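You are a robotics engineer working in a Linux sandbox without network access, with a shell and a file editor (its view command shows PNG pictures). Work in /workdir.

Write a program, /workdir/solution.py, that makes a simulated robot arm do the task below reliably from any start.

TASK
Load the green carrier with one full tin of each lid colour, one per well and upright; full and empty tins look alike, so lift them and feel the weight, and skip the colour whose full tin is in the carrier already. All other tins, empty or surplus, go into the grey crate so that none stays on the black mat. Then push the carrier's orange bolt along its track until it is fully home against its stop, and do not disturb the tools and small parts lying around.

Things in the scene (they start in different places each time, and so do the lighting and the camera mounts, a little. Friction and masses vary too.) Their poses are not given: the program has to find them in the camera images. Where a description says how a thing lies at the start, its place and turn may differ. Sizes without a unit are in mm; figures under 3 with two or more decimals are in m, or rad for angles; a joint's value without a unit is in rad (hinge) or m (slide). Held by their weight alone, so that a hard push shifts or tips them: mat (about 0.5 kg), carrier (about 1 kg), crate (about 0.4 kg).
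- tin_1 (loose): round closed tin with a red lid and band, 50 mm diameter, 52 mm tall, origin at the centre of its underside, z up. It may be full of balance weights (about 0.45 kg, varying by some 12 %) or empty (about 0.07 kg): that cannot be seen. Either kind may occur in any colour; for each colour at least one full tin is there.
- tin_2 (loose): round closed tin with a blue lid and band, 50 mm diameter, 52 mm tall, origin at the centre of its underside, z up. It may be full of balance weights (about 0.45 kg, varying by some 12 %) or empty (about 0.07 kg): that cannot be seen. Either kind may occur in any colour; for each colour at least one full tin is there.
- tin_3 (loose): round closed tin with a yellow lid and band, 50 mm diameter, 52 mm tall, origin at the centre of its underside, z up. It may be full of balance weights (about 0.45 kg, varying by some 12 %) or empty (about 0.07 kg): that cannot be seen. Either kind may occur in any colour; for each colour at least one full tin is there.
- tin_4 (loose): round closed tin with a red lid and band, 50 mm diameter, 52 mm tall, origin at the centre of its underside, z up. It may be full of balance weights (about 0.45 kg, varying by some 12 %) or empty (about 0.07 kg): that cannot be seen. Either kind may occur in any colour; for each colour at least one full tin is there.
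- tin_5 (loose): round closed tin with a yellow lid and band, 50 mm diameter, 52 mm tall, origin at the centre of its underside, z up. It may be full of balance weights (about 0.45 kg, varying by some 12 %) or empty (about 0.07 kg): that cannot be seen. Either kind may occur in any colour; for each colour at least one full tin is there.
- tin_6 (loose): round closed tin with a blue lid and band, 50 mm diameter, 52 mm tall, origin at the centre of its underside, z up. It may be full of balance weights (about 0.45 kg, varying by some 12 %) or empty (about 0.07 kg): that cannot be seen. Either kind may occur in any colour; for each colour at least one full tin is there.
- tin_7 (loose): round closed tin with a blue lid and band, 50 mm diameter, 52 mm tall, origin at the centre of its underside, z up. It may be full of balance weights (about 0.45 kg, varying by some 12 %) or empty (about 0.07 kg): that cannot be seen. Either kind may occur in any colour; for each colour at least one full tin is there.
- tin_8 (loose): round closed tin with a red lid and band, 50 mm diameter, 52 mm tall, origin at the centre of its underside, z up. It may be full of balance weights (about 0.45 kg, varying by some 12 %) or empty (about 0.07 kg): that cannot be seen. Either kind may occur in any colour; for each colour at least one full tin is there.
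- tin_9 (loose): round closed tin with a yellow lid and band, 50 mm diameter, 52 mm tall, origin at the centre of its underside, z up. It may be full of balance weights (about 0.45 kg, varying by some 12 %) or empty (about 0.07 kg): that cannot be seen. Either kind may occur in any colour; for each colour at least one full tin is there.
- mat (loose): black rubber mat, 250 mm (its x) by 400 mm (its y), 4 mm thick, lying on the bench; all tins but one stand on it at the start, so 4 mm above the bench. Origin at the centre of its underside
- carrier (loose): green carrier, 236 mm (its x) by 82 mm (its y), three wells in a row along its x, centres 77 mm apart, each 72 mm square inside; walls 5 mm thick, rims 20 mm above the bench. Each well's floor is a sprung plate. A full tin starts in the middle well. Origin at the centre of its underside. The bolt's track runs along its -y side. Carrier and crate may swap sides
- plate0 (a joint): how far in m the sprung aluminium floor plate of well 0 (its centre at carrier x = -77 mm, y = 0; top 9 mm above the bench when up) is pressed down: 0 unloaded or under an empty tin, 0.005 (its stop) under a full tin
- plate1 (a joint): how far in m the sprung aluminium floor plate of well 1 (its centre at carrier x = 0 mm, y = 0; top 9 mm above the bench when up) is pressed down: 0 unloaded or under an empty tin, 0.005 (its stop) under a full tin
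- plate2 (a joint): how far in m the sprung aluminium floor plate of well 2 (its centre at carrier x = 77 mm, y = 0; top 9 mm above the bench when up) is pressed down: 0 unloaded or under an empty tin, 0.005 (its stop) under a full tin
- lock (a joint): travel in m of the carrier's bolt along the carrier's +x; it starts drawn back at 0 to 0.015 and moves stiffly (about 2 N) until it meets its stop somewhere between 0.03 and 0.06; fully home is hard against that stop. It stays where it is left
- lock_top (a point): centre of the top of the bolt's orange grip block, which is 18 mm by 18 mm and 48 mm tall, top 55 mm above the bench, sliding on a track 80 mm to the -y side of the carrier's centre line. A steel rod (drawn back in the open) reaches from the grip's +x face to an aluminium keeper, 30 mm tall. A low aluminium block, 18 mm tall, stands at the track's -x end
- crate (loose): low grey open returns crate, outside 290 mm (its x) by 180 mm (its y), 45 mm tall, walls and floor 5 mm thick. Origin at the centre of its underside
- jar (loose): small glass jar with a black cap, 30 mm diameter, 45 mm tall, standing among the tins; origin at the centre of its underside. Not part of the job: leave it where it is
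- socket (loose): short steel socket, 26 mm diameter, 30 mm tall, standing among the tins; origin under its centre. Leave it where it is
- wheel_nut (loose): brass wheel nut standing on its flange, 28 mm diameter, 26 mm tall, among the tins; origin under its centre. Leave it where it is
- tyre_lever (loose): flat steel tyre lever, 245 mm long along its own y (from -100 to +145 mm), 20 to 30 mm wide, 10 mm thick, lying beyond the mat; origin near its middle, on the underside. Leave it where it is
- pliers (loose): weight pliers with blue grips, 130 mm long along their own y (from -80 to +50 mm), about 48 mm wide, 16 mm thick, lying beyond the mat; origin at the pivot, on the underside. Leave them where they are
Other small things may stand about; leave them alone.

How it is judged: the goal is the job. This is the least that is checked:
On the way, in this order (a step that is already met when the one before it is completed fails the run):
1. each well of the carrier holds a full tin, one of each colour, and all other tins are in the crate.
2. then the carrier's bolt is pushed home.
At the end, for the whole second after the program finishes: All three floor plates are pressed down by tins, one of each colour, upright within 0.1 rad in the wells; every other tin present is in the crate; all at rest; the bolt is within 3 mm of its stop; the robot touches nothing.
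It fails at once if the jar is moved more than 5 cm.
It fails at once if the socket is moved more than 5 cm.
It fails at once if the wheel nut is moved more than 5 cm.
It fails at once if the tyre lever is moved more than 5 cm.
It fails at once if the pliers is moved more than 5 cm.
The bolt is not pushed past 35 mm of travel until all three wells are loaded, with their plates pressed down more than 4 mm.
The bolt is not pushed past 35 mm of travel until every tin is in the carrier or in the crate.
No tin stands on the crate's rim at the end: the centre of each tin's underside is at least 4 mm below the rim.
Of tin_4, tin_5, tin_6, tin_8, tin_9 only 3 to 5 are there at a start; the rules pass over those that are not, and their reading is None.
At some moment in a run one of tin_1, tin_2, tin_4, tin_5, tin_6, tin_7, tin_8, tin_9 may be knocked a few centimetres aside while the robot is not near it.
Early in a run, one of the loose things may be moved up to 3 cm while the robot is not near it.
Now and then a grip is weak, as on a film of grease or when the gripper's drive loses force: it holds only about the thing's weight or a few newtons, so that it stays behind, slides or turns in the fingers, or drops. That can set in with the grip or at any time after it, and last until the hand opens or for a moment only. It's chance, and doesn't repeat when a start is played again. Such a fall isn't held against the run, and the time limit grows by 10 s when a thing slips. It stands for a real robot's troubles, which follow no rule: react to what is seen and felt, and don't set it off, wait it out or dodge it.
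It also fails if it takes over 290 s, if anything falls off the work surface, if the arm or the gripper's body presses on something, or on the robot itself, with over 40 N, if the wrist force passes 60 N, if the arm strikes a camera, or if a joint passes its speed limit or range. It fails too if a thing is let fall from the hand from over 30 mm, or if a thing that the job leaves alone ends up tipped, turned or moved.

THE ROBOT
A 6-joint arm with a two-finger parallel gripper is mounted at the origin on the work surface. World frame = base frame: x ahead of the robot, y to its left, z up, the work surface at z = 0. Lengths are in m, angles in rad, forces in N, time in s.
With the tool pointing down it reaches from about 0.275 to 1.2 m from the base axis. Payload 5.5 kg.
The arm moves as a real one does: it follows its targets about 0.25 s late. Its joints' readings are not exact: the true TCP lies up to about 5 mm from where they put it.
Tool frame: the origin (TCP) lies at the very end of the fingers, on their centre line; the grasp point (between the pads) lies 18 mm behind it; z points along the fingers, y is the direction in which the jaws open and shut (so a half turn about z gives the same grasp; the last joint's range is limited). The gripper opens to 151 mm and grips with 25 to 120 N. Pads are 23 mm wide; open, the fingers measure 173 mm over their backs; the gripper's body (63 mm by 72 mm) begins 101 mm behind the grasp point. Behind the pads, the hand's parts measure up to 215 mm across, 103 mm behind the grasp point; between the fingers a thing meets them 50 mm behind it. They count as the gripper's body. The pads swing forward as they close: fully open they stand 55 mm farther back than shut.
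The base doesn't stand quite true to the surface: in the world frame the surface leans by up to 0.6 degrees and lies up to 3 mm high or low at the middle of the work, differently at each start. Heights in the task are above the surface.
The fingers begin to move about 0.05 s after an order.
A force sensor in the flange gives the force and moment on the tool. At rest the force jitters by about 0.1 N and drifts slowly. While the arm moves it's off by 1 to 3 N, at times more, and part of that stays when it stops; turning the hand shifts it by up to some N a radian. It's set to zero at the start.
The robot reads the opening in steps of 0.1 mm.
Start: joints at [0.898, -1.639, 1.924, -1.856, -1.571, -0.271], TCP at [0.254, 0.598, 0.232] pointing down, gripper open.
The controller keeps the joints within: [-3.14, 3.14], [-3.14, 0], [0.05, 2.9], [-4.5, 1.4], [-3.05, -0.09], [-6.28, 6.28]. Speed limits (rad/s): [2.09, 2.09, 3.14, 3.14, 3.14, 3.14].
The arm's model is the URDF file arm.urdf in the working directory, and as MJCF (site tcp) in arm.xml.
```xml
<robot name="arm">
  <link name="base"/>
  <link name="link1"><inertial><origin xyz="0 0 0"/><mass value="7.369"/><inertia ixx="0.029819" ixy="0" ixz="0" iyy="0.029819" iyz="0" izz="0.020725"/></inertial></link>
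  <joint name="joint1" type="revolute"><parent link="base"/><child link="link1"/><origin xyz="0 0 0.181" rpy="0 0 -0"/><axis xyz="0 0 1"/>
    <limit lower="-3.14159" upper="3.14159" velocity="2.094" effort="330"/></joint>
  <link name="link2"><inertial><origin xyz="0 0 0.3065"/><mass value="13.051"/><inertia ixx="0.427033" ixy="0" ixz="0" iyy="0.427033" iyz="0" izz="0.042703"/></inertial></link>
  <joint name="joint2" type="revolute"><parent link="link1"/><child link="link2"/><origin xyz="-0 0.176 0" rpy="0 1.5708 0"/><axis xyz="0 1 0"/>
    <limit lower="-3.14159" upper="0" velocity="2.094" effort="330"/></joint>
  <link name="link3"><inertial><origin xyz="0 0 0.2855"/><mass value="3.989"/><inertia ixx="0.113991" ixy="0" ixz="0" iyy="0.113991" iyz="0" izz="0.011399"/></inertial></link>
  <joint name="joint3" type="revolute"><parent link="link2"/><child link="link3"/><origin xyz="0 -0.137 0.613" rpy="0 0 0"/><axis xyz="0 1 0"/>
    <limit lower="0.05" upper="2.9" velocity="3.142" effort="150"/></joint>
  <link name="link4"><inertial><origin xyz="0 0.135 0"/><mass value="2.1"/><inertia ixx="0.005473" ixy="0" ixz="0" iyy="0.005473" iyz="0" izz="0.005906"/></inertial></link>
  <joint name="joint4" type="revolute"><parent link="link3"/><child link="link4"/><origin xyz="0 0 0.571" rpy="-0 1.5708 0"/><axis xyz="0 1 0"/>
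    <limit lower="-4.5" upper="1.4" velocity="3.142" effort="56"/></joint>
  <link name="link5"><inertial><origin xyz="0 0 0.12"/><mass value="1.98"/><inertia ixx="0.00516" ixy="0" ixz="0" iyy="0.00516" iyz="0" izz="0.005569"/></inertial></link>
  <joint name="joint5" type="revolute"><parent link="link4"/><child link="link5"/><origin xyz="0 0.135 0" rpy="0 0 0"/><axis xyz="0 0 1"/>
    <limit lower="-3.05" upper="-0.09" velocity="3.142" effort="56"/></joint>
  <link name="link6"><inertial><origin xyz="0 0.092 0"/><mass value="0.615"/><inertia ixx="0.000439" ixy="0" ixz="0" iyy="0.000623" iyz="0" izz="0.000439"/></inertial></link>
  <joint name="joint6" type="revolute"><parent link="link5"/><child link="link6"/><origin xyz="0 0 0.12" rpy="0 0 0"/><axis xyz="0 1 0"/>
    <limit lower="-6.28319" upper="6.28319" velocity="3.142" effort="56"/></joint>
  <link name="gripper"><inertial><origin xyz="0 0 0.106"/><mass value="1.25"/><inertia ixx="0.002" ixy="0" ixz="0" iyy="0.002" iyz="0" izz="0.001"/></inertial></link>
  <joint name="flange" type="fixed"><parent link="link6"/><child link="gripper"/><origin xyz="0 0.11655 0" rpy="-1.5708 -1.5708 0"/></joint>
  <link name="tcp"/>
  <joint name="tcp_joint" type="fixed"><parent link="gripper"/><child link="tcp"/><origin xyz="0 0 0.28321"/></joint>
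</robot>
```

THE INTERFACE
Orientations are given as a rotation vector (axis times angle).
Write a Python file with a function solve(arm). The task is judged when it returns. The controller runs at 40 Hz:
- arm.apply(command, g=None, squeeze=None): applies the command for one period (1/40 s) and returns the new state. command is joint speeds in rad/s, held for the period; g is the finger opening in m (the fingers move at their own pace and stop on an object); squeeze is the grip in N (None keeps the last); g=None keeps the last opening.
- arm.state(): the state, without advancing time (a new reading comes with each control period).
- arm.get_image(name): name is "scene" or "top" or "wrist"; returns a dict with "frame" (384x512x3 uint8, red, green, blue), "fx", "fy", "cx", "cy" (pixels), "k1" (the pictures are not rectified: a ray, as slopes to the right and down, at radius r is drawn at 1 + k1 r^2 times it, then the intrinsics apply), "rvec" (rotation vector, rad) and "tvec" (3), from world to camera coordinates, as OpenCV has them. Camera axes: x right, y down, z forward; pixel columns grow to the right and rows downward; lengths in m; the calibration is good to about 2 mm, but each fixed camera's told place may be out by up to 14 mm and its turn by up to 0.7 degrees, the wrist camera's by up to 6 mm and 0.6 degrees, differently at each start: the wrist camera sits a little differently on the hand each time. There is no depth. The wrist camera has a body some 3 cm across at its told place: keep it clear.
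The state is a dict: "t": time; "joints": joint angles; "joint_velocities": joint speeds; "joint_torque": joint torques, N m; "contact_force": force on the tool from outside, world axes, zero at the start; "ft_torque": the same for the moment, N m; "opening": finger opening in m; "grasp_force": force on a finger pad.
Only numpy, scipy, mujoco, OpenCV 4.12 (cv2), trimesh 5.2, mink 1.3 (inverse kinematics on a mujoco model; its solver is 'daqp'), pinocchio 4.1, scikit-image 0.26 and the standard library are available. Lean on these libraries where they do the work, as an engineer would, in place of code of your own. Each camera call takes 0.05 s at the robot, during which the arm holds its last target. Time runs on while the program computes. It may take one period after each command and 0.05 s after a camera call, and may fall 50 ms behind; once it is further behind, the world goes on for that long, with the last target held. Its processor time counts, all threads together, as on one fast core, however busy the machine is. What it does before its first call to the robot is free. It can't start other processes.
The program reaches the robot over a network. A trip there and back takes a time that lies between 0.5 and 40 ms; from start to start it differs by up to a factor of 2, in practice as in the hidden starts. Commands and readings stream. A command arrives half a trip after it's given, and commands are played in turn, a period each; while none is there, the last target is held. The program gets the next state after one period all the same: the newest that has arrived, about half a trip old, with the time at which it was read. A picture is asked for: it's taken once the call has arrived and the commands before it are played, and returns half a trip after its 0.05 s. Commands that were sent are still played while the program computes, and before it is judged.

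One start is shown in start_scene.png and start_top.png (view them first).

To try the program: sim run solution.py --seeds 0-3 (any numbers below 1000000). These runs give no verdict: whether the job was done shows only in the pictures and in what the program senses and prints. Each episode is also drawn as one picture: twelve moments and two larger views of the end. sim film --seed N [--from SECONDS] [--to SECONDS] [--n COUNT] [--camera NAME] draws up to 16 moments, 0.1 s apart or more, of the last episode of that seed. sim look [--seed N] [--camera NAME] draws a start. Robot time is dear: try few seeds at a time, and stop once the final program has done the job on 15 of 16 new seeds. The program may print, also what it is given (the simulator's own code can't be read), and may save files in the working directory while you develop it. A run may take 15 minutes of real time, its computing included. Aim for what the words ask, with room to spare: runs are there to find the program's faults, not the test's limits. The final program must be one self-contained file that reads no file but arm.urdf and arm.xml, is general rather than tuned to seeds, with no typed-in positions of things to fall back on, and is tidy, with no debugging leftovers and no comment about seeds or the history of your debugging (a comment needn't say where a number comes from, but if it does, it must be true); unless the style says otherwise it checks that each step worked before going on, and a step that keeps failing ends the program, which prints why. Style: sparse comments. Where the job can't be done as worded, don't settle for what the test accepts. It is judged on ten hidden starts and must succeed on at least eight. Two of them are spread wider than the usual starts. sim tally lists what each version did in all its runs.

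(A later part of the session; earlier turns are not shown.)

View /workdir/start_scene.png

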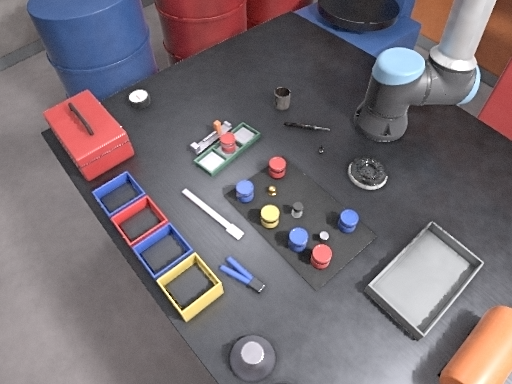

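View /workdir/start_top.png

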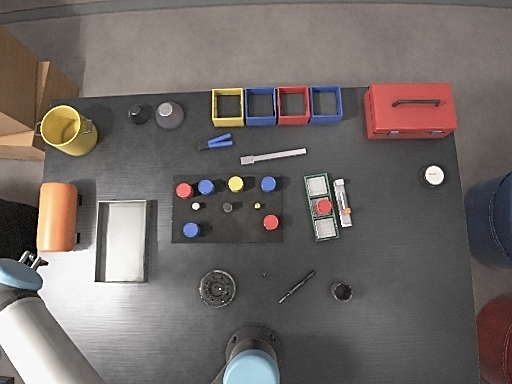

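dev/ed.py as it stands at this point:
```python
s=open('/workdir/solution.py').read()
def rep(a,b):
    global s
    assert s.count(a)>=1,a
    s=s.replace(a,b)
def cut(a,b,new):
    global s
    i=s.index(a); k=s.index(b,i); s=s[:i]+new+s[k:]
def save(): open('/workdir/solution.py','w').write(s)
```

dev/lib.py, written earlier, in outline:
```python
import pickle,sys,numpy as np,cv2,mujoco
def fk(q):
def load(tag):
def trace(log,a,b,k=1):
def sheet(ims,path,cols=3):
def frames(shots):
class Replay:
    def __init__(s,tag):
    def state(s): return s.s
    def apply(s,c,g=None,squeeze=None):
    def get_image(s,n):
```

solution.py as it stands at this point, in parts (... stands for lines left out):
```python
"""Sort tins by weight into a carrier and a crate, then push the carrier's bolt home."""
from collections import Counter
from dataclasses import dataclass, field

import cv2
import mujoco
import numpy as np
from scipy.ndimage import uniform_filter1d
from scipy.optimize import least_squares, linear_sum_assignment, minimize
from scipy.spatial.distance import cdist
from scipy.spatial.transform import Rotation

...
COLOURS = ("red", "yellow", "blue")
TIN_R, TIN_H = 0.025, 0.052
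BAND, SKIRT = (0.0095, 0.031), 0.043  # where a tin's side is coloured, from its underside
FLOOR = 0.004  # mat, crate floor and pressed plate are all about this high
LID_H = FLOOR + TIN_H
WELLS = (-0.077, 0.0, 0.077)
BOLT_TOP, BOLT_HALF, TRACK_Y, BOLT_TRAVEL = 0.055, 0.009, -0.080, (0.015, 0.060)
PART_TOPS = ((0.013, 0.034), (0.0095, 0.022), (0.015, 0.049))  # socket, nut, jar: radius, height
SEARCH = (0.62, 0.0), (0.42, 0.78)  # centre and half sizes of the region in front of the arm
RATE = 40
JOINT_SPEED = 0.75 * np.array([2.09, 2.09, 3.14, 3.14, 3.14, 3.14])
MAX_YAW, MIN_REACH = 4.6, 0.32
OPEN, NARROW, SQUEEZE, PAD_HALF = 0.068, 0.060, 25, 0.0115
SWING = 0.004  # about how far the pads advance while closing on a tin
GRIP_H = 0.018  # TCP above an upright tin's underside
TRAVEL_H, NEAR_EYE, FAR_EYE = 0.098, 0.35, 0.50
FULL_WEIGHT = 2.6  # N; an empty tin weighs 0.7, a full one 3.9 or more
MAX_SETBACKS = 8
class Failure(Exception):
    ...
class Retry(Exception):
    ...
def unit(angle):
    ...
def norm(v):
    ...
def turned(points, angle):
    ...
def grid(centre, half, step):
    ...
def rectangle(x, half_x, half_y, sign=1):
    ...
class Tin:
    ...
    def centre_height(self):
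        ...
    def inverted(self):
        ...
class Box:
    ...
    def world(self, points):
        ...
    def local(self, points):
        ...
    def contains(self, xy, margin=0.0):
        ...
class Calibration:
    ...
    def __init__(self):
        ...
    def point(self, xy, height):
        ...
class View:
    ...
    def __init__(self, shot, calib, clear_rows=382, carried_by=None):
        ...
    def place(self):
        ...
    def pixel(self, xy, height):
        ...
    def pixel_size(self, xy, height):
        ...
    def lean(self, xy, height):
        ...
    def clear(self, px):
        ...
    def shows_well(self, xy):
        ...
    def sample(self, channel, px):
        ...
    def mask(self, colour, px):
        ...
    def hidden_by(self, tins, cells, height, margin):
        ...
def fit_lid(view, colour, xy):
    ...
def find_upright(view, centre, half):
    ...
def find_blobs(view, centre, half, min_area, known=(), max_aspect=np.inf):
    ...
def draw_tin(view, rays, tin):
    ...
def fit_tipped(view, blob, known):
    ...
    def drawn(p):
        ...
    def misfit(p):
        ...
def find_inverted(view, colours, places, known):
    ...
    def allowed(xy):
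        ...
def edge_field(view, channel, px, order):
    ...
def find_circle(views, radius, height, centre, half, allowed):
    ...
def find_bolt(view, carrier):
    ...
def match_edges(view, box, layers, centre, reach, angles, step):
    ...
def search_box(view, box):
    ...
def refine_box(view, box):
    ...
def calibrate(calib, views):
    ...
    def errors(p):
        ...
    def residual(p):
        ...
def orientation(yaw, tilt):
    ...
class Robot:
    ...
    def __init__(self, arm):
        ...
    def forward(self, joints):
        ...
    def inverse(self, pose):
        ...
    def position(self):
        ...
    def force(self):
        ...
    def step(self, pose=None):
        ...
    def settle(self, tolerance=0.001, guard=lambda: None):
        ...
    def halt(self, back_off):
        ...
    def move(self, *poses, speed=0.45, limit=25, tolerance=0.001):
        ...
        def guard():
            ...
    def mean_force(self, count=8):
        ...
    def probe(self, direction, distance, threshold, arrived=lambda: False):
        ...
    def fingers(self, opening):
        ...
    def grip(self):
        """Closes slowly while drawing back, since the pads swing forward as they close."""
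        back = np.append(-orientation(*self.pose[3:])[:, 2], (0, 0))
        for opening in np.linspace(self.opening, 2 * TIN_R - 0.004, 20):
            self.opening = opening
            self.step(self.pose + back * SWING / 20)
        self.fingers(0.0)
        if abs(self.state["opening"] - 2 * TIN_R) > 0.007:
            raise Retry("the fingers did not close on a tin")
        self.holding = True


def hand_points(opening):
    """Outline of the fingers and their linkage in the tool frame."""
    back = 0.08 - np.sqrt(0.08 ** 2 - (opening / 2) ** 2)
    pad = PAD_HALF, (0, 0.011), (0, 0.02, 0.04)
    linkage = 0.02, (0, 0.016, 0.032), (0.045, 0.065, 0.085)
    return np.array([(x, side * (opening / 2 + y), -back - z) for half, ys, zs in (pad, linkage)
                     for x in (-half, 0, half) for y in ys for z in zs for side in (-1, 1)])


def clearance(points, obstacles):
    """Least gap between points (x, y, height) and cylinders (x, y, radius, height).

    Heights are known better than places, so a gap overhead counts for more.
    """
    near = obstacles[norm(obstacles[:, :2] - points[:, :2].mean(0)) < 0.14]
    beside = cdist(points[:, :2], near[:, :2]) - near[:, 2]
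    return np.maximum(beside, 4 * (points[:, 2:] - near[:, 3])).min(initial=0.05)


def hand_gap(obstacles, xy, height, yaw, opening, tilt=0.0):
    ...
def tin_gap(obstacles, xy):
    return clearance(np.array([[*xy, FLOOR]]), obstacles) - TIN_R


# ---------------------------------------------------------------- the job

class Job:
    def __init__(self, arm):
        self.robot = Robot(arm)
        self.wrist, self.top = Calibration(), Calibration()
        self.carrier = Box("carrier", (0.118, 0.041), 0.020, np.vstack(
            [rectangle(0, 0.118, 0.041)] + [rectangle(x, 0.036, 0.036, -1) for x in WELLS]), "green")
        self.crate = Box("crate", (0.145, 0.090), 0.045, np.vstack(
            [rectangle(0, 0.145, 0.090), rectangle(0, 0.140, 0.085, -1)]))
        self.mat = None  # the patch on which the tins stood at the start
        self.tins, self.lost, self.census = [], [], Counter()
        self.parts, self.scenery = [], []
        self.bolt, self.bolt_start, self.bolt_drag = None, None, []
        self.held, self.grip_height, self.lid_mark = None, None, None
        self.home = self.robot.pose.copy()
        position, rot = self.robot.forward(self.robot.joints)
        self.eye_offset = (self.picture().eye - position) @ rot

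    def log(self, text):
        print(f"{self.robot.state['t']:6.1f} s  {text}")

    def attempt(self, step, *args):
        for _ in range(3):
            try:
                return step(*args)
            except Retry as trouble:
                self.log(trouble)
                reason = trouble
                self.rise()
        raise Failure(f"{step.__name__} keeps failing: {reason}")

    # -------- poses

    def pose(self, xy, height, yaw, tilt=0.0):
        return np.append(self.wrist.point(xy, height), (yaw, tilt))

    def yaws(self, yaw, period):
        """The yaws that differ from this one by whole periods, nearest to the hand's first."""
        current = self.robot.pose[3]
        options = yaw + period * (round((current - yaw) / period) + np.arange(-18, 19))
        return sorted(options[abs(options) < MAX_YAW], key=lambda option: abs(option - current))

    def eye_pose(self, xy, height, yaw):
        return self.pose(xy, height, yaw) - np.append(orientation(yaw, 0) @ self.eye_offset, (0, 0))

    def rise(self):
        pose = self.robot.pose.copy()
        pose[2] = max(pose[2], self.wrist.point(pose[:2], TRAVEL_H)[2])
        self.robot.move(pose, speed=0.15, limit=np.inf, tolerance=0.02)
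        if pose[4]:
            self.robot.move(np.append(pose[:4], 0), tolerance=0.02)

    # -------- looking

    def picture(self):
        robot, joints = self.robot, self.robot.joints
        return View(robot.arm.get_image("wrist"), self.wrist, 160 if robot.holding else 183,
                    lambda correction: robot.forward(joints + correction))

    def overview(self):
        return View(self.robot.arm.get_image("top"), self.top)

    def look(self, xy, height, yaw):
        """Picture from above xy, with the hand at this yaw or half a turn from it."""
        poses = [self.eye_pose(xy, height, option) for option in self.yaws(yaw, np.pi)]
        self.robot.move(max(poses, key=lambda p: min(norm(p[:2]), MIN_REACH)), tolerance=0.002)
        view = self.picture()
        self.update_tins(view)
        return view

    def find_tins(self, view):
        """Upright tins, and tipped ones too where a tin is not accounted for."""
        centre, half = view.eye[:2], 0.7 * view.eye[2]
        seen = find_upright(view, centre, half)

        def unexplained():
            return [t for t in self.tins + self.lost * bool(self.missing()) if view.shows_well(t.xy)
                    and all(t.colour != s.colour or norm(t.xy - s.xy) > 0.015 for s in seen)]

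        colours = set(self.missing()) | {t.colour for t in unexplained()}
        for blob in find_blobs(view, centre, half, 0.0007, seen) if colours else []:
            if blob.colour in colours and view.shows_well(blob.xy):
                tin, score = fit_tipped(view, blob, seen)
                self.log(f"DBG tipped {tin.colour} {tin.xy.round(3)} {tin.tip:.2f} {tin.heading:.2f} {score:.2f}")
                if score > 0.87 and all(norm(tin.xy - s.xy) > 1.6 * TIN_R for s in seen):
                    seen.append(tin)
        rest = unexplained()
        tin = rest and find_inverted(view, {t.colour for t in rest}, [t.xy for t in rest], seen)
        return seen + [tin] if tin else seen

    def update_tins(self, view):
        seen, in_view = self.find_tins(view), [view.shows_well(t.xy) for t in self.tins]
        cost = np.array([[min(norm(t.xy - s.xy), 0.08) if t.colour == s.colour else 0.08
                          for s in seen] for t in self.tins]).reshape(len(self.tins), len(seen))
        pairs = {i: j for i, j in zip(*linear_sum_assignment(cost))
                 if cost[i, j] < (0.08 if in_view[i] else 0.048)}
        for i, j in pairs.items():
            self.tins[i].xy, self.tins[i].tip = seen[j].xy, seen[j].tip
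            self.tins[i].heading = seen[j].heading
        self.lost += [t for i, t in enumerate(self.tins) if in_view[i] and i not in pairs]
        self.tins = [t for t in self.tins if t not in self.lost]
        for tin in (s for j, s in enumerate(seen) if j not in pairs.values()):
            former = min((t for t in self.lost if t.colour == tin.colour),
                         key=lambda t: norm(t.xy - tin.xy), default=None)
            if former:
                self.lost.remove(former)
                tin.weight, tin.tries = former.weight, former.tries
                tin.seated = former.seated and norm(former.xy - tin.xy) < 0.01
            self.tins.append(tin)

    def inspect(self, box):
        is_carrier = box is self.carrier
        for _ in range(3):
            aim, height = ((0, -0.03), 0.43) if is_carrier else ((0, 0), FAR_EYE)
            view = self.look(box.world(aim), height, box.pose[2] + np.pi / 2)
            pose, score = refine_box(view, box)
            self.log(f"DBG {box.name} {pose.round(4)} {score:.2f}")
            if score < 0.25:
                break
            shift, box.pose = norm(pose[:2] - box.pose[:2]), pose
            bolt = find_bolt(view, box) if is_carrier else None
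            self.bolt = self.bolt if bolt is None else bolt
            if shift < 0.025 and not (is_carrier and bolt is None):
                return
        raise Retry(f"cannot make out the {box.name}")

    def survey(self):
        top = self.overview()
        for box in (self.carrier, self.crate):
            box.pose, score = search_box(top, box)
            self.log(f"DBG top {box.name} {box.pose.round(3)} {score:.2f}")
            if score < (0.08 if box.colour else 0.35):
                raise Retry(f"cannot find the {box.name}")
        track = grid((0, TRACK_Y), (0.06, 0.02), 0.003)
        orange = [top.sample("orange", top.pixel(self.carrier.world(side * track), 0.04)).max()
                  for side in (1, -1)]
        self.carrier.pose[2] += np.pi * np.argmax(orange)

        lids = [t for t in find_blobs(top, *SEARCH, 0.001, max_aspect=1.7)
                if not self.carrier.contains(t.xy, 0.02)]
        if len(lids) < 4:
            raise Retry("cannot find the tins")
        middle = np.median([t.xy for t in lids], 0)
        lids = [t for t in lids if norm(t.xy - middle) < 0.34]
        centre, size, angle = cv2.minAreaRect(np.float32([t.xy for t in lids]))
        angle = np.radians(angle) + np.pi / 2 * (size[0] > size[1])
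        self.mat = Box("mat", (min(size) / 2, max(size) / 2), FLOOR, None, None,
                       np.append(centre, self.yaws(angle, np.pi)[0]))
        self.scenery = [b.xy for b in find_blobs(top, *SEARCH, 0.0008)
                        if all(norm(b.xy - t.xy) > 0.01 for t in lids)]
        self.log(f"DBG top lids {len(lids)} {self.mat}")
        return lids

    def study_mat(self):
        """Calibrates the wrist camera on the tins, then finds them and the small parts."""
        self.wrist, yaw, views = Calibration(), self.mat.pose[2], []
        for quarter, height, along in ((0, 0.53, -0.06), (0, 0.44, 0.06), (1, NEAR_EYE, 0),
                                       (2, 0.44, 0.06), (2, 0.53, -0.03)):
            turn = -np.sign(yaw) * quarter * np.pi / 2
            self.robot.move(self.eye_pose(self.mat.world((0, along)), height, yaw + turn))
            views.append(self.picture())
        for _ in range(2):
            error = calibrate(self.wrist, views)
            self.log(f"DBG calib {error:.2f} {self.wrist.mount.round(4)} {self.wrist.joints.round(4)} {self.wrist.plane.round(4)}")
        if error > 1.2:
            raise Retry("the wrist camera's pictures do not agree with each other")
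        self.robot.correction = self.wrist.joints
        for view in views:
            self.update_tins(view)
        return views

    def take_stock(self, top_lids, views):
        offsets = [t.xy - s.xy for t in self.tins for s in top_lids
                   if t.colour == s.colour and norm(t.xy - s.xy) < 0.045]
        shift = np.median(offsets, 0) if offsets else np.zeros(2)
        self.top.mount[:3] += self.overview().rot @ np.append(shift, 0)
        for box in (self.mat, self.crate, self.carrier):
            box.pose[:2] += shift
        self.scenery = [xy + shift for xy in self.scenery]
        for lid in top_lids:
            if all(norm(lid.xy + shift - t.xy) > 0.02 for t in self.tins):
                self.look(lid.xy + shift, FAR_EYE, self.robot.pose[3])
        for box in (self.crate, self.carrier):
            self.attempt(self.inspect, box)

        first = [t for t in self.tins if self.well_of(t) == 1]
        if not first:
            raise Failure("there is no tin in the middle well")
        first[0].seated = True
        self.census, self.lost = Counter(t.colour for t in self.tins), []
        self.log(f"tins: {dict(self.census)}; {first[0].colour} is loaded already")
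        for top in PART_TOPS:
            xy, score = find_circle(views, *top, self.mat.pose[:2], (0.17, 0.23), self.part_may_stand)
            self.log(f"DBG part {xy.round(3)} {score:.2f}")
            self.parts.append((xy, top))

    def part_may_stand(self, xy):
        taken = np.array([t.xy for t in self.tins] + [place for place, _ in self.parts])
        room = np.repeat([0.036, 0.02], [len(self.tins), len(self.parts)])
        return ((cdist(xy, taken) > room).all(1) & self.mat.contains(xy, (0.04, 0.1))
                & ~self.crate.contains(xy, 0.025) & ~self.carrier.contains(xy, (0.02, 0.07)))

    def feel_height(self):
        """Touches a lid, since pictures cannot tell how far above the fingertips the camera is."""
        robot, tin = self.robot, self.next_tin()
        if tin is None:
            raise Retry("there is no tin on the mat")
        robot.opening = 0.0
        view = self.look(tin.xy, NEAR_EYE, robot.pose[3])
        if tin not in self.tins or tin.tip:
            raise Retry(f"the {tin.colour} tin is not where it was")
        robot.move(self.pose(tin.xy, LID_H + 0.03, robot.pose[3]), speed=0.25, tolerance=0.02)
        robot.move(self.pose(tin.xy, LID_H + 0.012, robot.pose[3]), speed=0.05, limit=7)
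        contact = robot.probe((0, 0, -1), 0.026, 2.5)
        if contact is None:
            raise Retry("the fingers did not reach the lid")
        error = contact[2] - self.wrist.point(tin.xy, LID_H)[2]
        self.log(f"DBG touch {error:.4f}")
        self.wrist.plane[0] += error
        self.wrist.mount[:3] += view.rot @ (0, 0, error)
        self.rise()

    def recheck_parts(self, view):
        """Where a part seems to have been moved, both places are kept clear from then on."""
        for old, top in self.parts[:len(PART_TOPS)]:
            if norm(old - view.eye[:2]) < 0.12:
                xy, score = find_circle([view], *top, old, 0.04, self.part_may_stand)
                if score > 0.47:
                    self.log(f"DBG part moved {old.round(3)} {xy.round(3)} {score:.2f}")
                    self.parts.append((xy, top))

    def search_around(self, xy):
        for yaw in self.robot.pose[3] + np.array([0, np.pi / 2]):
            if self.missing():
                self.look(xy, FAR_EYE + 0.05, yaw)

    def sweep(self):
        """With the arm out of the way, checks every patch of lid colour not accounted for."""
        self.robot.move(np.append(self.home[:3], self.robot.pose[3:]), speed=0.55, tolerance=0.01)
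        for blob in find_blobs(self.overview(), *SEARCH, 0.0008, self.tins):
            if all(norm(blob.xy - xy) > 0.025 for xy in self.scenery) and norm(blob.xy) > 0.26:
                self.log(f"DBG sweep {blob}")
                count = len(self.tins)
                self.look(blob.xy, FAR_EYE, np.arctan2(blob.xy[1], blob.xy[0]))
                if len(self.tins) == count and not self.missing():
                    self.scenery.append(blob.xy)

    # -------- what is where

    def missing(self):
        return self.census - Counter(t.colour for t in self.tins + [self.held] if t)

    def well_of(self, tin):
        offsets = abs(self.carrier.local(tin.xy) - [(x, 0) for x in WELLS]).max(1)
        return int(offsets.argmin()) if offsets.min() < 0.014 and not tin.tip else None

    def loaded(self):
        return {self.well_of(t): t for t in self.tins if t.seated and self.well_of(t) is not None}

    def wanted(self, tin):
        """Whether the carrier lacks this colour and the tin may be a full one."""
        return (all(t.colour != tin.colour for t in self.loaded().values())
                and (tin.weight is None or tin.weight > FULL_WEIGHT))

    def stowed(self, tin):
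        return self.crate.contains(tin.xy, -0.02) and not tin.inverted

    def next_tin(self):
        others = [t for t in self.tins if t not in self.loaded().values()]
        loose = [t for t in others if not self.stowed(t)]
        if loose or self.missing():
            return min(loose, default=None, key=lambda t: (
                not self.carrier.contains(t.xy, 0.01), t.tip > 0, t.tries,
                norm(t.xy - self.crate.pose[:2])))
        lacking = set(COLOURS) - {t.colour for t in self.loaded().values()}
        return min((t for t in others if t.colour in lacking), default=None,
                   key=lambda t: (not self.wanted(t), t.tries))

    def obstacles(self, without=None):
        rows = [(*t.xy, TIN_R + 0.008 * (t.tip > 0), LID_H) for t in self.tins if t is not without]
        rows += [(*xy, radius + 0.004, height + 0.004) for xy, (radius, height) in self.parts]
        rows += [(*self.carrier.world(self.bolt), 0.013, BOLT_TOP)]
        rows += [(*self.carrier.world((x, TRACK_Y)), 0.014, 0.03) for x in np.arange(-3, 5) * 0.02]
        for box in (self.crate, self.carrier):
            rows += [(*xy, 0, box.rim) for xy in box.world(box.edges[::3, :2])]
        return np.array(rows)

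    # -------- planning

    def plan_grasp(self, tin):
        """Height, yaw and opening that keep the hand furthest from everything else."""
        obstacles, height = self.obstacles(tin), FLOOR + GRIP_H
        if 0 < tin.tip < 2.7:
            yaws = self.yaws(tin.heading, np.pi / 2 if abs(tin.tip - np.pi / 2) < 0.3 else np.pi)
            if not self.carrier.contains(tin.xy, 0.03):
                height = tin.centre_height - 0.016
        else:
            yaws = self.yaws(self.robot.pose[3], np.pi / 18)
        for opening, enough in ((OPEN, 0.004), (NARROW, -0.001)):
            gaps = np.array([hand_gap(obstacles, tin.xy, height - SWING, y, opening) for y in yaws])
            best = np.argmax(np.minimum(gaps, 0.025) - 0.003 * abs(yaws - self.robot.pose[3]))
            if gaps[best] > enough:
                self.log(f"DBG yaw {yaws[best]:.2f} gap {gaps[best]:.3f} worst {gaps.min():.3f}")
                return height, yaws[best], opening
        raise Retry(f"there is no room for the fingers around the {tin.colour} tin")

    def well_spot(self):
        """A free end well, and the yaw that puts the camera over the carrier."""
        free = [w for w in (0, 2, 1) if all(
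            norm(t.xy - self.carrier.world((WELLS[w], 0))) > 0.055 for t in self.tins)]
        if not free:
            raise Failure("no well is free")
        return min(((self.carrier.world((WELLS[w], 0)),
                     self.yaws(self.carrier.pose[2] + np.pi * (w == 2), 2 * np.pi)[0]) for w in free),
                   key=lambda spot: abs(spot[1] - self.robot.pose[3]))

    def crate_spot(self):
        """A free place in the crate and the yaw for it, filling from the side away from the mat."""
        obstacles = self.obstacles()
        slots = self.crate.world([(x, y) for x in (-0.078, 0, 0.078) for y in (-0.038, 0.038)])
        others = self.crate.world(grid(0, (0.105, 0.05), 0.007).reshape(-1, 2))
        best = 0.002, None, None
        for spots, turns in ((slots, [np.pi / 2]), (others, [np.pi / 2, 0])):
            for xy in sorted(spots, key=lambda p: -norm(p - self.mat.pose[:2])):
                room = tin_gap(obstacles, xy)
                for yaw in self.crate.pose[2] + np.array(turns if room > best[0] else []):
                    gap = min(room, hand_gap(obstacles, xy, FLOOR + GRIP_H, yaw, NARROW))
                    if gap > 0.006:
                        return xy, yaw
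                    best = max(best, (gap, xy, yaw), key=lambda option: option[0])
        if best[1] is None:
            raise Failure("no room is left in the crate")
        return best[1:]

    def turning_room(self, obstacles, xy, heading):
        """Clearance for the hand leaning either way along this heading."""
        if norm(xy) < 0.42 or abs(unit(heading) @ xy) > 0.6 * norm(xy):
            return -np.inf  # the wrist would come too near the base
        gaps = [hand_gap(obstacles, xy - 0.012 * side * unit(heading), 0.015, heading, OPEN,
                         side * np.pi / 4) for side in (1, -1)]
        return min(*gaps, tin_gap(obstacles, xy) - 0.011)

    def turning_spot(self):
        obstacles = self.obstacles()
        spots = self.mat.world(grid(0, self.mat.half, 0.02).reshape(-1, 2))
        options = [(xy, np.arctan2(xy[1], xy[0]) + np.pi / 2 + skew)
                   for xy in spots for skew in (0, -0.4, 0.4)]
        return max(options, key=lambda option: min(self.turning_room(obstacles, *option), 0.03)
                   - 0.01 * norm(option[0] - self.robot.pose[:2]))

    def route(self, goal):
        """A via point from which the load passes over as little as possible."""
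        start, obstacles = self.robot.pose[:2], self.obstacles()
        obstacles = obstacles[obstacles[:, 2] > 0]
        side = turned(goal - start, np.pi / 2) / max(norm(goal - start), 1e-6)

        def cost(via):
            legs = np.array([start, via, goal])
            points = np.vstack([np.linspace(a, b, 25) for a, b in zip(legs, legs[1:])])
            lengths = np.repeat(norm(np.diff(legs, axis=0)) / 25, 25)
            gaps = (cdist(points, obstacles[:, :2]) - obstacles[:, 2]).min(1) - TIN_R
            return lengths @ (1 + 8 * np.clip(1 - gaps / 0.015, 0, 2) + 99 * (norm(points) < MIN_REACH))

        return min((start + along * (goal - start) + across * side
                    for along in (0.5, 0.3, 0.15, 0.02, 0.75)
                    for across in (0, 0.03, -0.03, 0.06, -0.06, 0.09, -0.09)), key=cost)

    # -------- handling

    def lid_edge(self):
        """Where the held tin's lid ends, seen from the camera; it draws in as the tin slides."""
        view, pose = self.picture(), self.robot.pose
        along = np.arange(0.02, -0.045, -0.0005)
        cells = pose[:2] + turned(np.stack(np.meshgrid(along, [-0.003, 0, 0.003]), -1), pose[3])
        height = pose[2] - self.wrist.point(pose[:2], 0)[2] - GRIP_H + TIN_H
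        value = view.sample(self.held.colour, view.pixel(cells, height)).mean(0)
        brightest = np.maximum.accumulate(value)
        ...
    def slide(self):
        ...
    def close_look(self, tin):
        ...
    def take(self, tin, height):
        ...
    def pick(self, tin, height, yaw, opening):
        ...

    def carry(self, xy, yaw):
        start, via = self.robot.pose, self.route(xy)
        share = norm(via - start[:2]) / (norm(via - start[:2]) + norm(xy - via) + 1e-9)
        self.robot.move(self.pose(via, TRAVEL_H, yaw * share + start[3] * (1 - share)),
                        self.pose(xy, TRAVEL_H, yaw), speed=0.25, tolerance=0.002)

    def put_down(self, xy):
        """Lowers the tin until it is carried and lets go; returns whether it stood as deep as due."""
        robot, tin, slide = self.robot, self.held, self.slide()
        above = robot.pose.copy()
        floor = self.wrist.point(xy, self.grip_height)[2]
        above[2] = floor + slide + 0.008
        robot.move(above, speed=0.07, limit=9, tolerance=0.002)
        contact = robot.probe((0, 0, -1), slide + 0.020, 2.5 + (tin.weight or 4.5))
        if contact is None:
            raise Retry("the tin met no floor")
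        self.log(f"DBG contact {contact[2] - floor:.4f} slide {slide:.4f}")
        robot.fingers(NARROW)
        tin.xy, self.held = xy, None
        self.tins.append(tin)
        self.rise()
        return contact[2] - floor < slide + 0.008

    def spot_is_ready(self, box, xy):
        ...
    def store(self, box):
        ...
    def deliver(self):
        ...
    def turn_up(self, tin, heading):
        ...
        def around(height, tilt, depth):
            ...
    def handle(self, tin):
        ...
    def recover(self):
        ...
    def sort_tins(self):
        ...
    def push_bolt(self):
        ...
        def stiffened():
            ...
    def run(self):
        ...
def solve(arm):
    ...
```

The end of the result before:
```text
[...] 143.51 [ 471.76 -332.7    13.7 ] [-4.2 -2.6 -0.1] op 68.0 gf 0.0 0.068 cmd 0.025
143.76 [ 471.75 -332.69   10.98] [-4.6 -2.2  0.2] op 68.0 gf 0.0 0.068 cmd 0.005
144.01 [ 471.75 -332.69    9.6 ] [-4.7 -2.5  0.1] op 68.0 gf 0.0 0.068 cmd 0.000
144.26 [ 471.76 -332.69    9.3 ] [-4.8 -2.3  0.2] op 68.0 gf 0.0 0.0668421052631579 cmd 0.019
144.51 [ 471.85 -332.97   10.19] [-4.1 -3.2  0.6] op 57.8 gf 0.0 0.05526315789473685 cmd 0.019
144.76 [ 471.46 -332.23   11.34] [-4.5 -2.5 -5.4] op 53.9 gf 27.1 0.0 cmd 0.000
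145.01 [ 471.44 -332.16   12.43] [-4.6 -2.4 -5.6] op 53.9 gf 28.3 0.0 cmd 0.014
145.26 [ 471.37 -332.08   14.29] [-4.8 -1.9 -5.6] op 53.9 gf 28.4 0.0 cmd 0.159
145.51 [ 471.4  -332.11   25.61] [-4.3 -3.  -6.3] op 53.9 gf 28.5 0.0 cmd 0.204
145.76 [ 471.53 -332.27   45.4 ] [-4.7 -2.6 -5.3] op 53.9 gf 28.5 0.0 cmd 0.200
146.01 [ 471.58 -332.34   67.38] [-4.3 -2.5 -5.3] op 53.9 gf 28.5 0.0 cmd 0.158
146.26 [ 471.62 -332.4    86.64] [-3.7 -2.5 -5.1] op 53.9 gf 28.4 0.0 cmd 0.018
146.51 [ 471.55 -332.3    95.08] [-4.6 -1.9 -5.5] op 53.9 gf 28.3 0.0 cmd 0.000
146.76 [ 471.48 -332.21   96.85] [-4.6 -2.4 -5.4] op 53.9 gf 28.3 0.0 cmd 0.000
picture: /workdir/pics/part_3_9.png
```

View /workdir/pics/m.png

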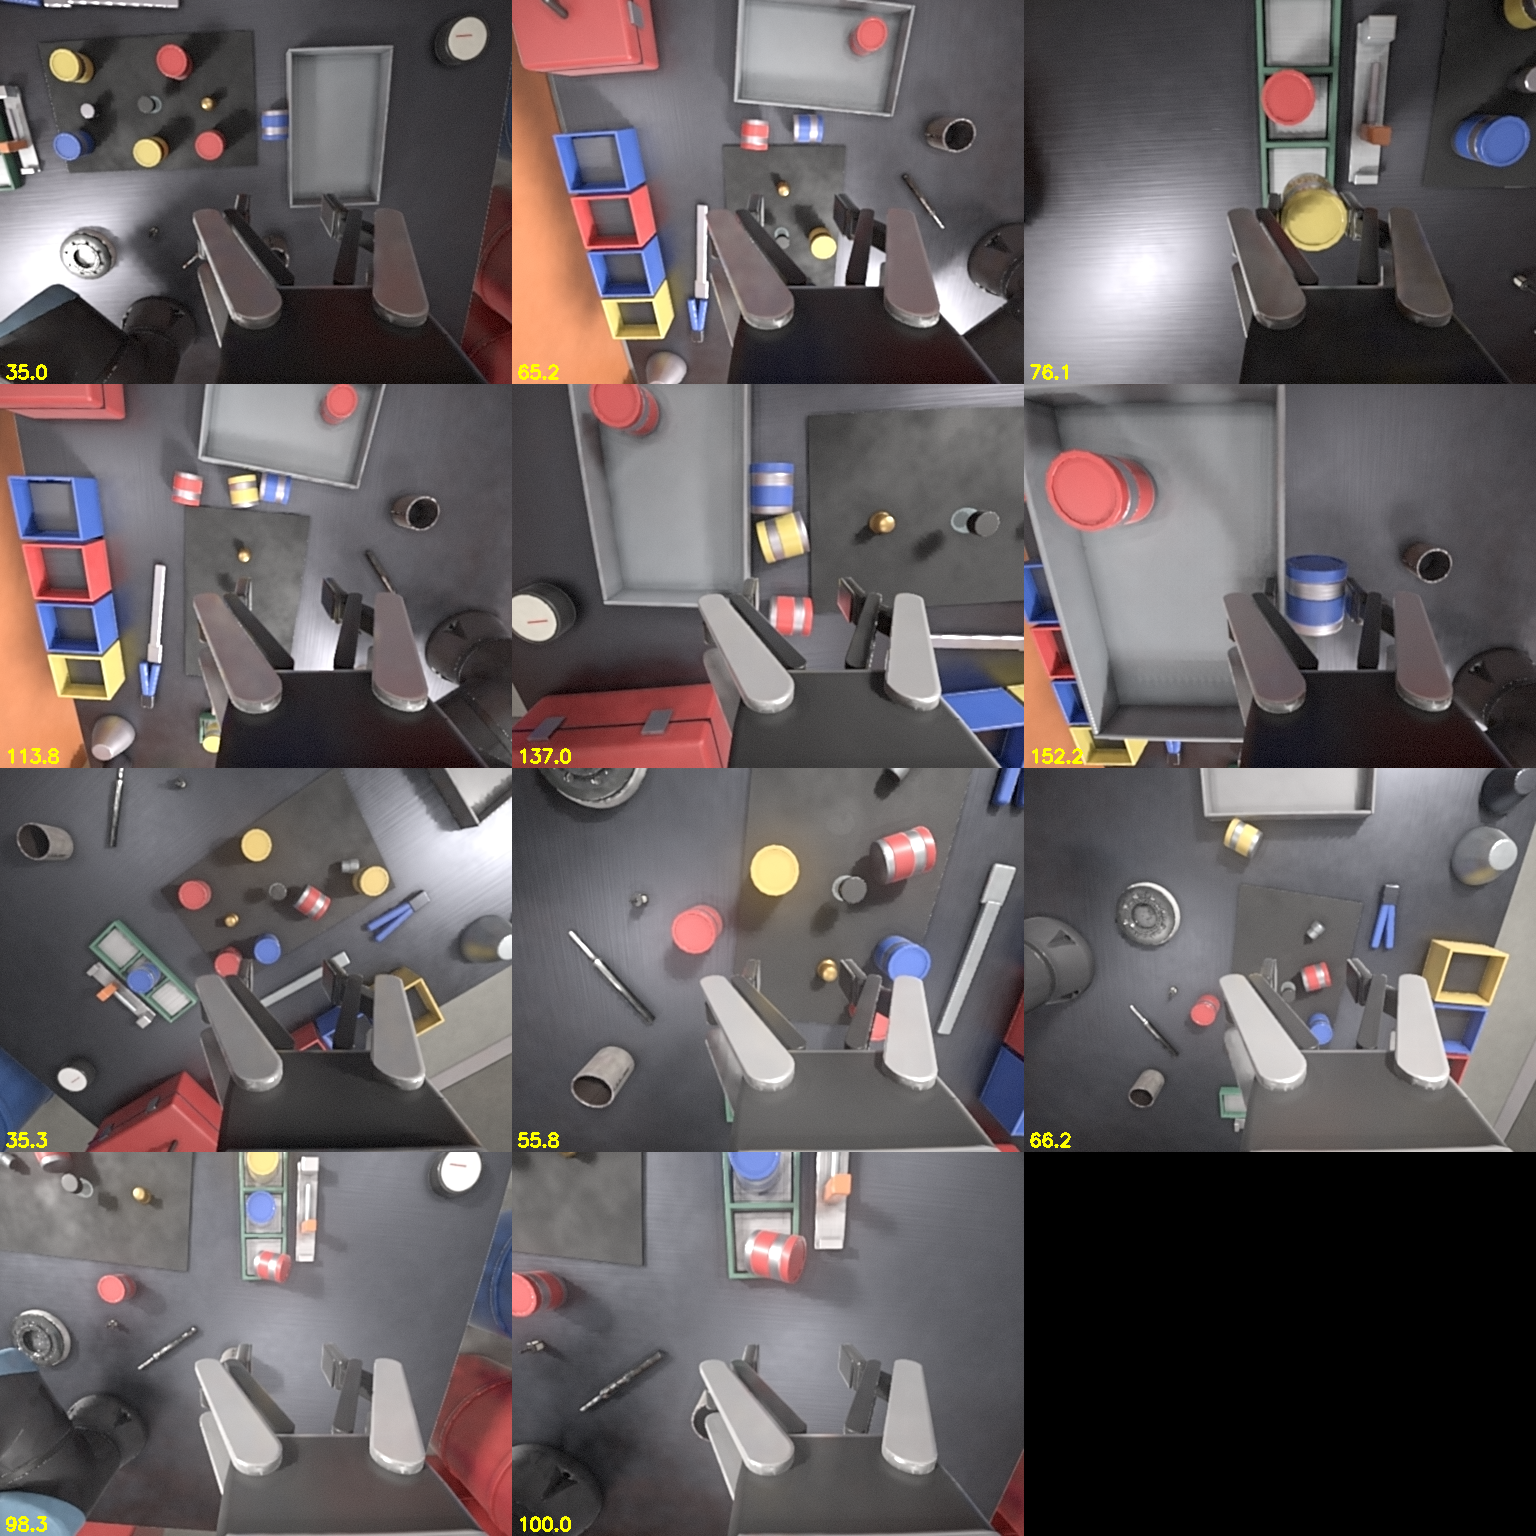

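```bash
cd /workdir; sim film --seed 9 --from 32.3 --to 33.1 --n 9 --camera wrist; sim film --seed 9 --from 63.2 --to 64.0 --n 9 --camera wrist; python -c "
import cv2,numpy as np
a=cv2.imread('pics/part_4_9.png');b=cv2.imread('pics/part_5_9.png');cv2.imwrite('pics/m.png',np.vstack([a,b]))"
```

View /workdir/pics/m.png

```text
picture: /workdir/pics/part_4_9.png
picture: /workdir/pics/part_5_9.png
```

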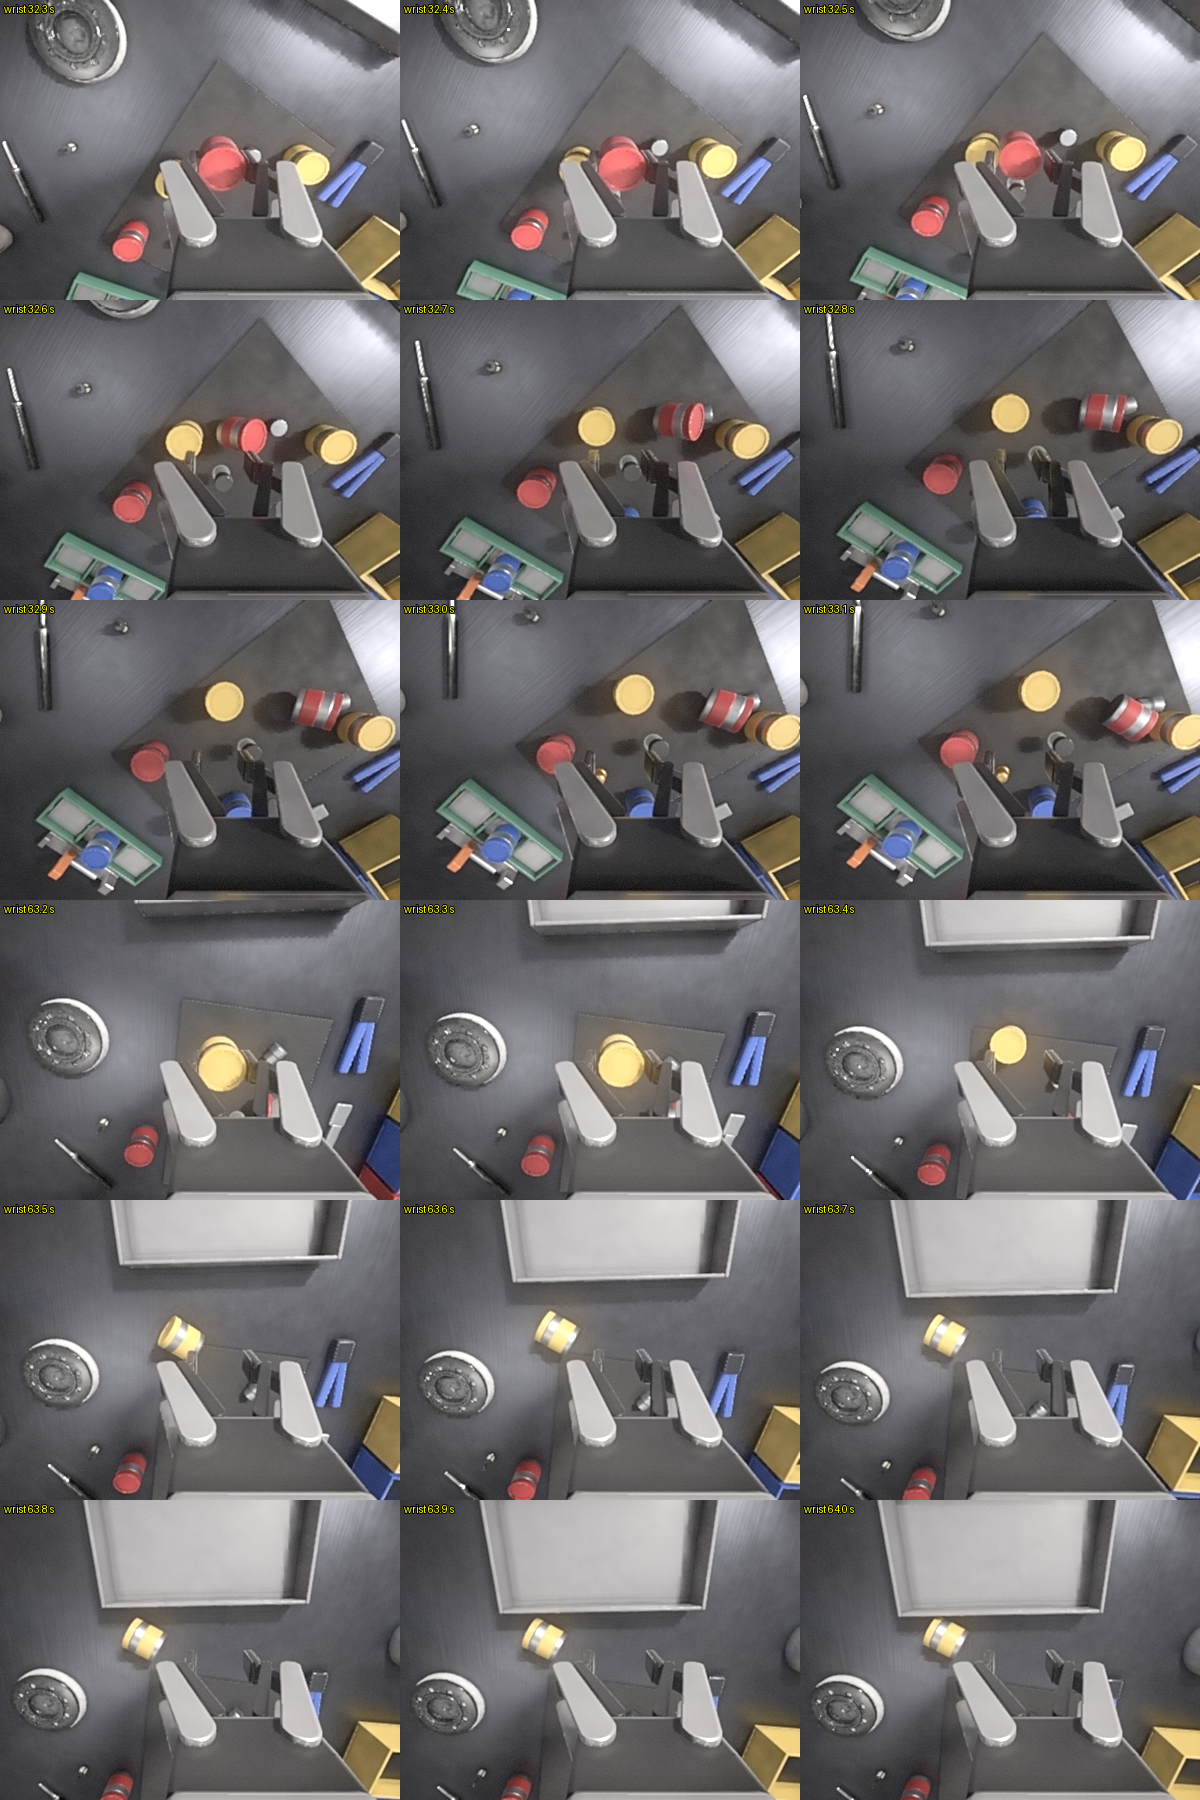

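```bash
cd /workdir; python - <<'E'
import sys;sys.path.insert(0,'dev')
from ed import *
cut("def hand_points(","def clearance(",'''@cache
def hand_points(opening):
    """Points in the tool frame on the fingers, on their way to the tin and on their linkage."""
    back = 0.08 - np.sqrt(0.08 ** 2 - (opening / 2) ** 2)
    pad = product(np.linspace(-PAD_HALF, PAD_HALF, 7), np.linspace(0.029, opening / 2 + 0.011, 5),
                  (0, 0.02))
    linkage = product((-0.02, 0, 0.02), opening / 2 + np.array([0, 0.016, 0.032]), (0.045, 0.075))
    return np.array([(x, side * y, -back - z) for x, y, z in (*pad, *linkage) for side in (-1, 1)])


''')
rep("from dataclasses import dataclass, field\n","from dataclasses import dataclass, field\nfrom functools import cache\nfrom itertools import product\n")
rep("rows += [(*xy, 0, box.rim) for xy in box.world(box.edges[::3, :2])]","rows += [(*xy, 0.002, box.rim) for xy in box.world(box.edges[::2, :2])]")
rep("((OPEN, 0.004), (NARROW, -0.001))","((OPEN, 0.004), (NARROW, 0.0))")
rep('''abs(self.state["opening"] - 2 * TIN_R) > 0.007:
            raise Retry("the fingers did not close on a tin")''','''not 2 * TIN_R - 0.004 < self.state["opening"] < TIN_H + 0.001:
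            raise Retry("the fingers did not close on just a tin")''')
cut("    def route(","    # -------- handling",'''    def route(self, goal):
        """Two via points that keep the load from passing over tins or near the small parts."""
        start = self.robot.pose[:2]
        tall = [t.xy for t in self.tins] + [self.carrier.world(self.bolt)]
        parts = [xy for xy, _ in self.parts]
        side = turned(goal - start, np.pi / 2) / max(norm(goal - start), 1e-6)

        def cost(vias):
            ends = np.array([start, *vias, goal])
            points = np.linspace(ends[:-1], ends[1:], 16).reshape(-1, 2)
            lengths = np.tile(norm(np.diff(ends, axis=0)) / 16, 16)
            risk = (8 * np.clip((0.07 - cdist(points, tall).min(1)) / 0.02, 0, 1)
                    + 30 * np.clip((0.08 - cdist(points, parts).min(1)) / 0.04, 0, 1) ** 2
                    + 99 * (norm(points) < MIN_REACH))
            return lengths @ (1 + risk)

        options = product(((0.1, 0.5), (0.1, 0.8), (0.3, 0.7), (0.5, 0.85)),
                          product((0, 0.03, -0.03, 0.06, -0.06, 0.1, -0.1), repeat=2))
        return min((start + np.outer(along, goal - start) + np.outer(across, side)
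                    for along, across in options), key=cost)

''')
cut("        start, via = self.robot.pose","    def put_down",'''        start = self.robot.pose
        points = np.array([start[:2], *self.route(xy), xy])
        covered = np.cumsum(norm(np.diff(points, axis=0)) + 1e-6)
        yaws = start[3] + (yaw - start[3]) * covered / covered[-1]
        self.robot.move(*(self.pose(p, TRAVEL_H, y) for p, y in zip(points[1:], yaws)),
                        speed=0.22, tolerance=0.002)

''')
save()
E
cat > dev/a10.py <<'E'
from lib import *
import solution as S,time,io,contextlib
S.Job.picture=lambda self:(lambda sh:S.View(sh,self.wrist,183,lambda c:self.robot.forward(sh['state']['joints']+c)))(self.robot.arm.get_image('wrist'))
ims=[]
for tag,ts in (('d918',(35.2,37.1,55.7,66.1,98.2,100,102.4,106.3,122.8)),('cab7',(35,65.2,113.8,137)),('2ef7',(64.8,124.9,179.3,259.2))):
    r=Replay(tag); j=S.Job(r)
    with contextlib.redirect_stdout(io.StringIO()): l=j.survey(); j.study_mat()
    for i,s in enumerate(r.shots):
        if any(abs(s['state']['t']-t)<.2 for t in ts):
            r.i=i; v=j.picture(); seen=S.find_upright(v,v.eye[:2],.3)
            for b in S.find_blobs(v,v.eye[:2],.3,.0007,seen):
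                if v.shows_well(b.xy):
                    t0=time.time(); t,sc=S.fit_tipped(v,b,seen)
                    print(tag,round(s['state']['t']),t.colour,t.xy.round(3),'%.2f %.2f score %.2f  %.2fs'%(t.tip,t.heading%6.283,sc,time.time()-t0))
                    c=S.grid(b.xy,.05,.001); px=v.pixel(c,.03)
                    im=cv2.remap(s['frame'][...,::-1].copy(),px.astype('f4'),None,1)
                    g=lambda a:cv2.cvtColor(np.clip(a*255,0,255).astype('u1'),8)
                    val=v.sample(b.colour,px)
                    ims.append(np.hstack([im,g(val/val.max()),g(S.draw_tin(v,j.wrist.point(c,.03)-v.eye,t))]))
sheet(ims,'pics/m.png',4)
E
python dev/a10.py
```

View /workdir/pics/m.png

```text
d918 35 red [0.578 0.031] 1.48 0.39 score 0.96  0.10s
d918 35 blue [0.695 0.137] 0.89 4.41 score 0.72  0.10s
d918 37 red [0.576 0.029] 1.57 0.37 score 0.97  0.10s
d918 56 red [0.577 0.029] 1.53 0.41 score 0.87  0.10s
d918 66 yellow [0.413 0.282] 1.51 2.75 score 0.97  0.10s
d918 66 blue [0.695 0.152] 0.57 4.19 score 0.73  0.10s
d918 98 red [ 0.411 -0.364] 1.18 4.57 score 0.88  0.10s
d918 100 red [ 0.41  -0.371] 1.32 1.41 score 0.78  0.10s
d918 102 red [ 0.411 -0.365] 1.19 4.57 score 0.85  0.10s
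d918 106 red [ 0.41  -0.371] 1.32 1.48 score 0.81  0.10s
d918 123 red [ 0.411 -0.365] 1.17 4.59 score 0.86  0.10s
cab7 35 blue [ 0.478 -0.326] 1.50 3.08 score 0.96  0.10s
cab7 65 red [ 0.578 -0.32 ] 1.35 1.44 score 0.97  0.10s
cab7 65 blue [ 0.477 -0.326] 1.48 3.12 score 0.94  0.10s
cab7 114 red [ 0.634 -0.329] 1.43 1.43 score 0.97  0.10s
cab7 114 yellow [ 0.529 -0.33 ] 1.48 4.88 score 0.98  0.10s
cab7 114 blue [ 0.471 -0.335] 1.39 3.03 score 0.97  0.10s
cab7 137 blue [ 0.474 -0.336] 1.59 3.02 score 0.95  0.10s
2ef7 65 red [0.439 0.145] 1.45 5.02 score 0.97  0.10s
2ef7 65 red [0.476 0.25 ] 2.51 1.85 score 0.73  0.10s
2ef7 179 red [0.592 0.085] 1.44 4.46 score 0.98  0.10s
2ef7 179 red [0.438 0.146] 1.54 5.06 score 0.99  0.10s
2ef7 179 blue [0.725 0.167] 0.77 4.41 score 0.65  0.10s
2ef7 259 red [ 0.486 -0.388] 1.51 4.63 score 0.97  0.10s
2ef7 259 blue [ 0.822 -0.282] 0.95 4.27 score 0.60  0.10s
```

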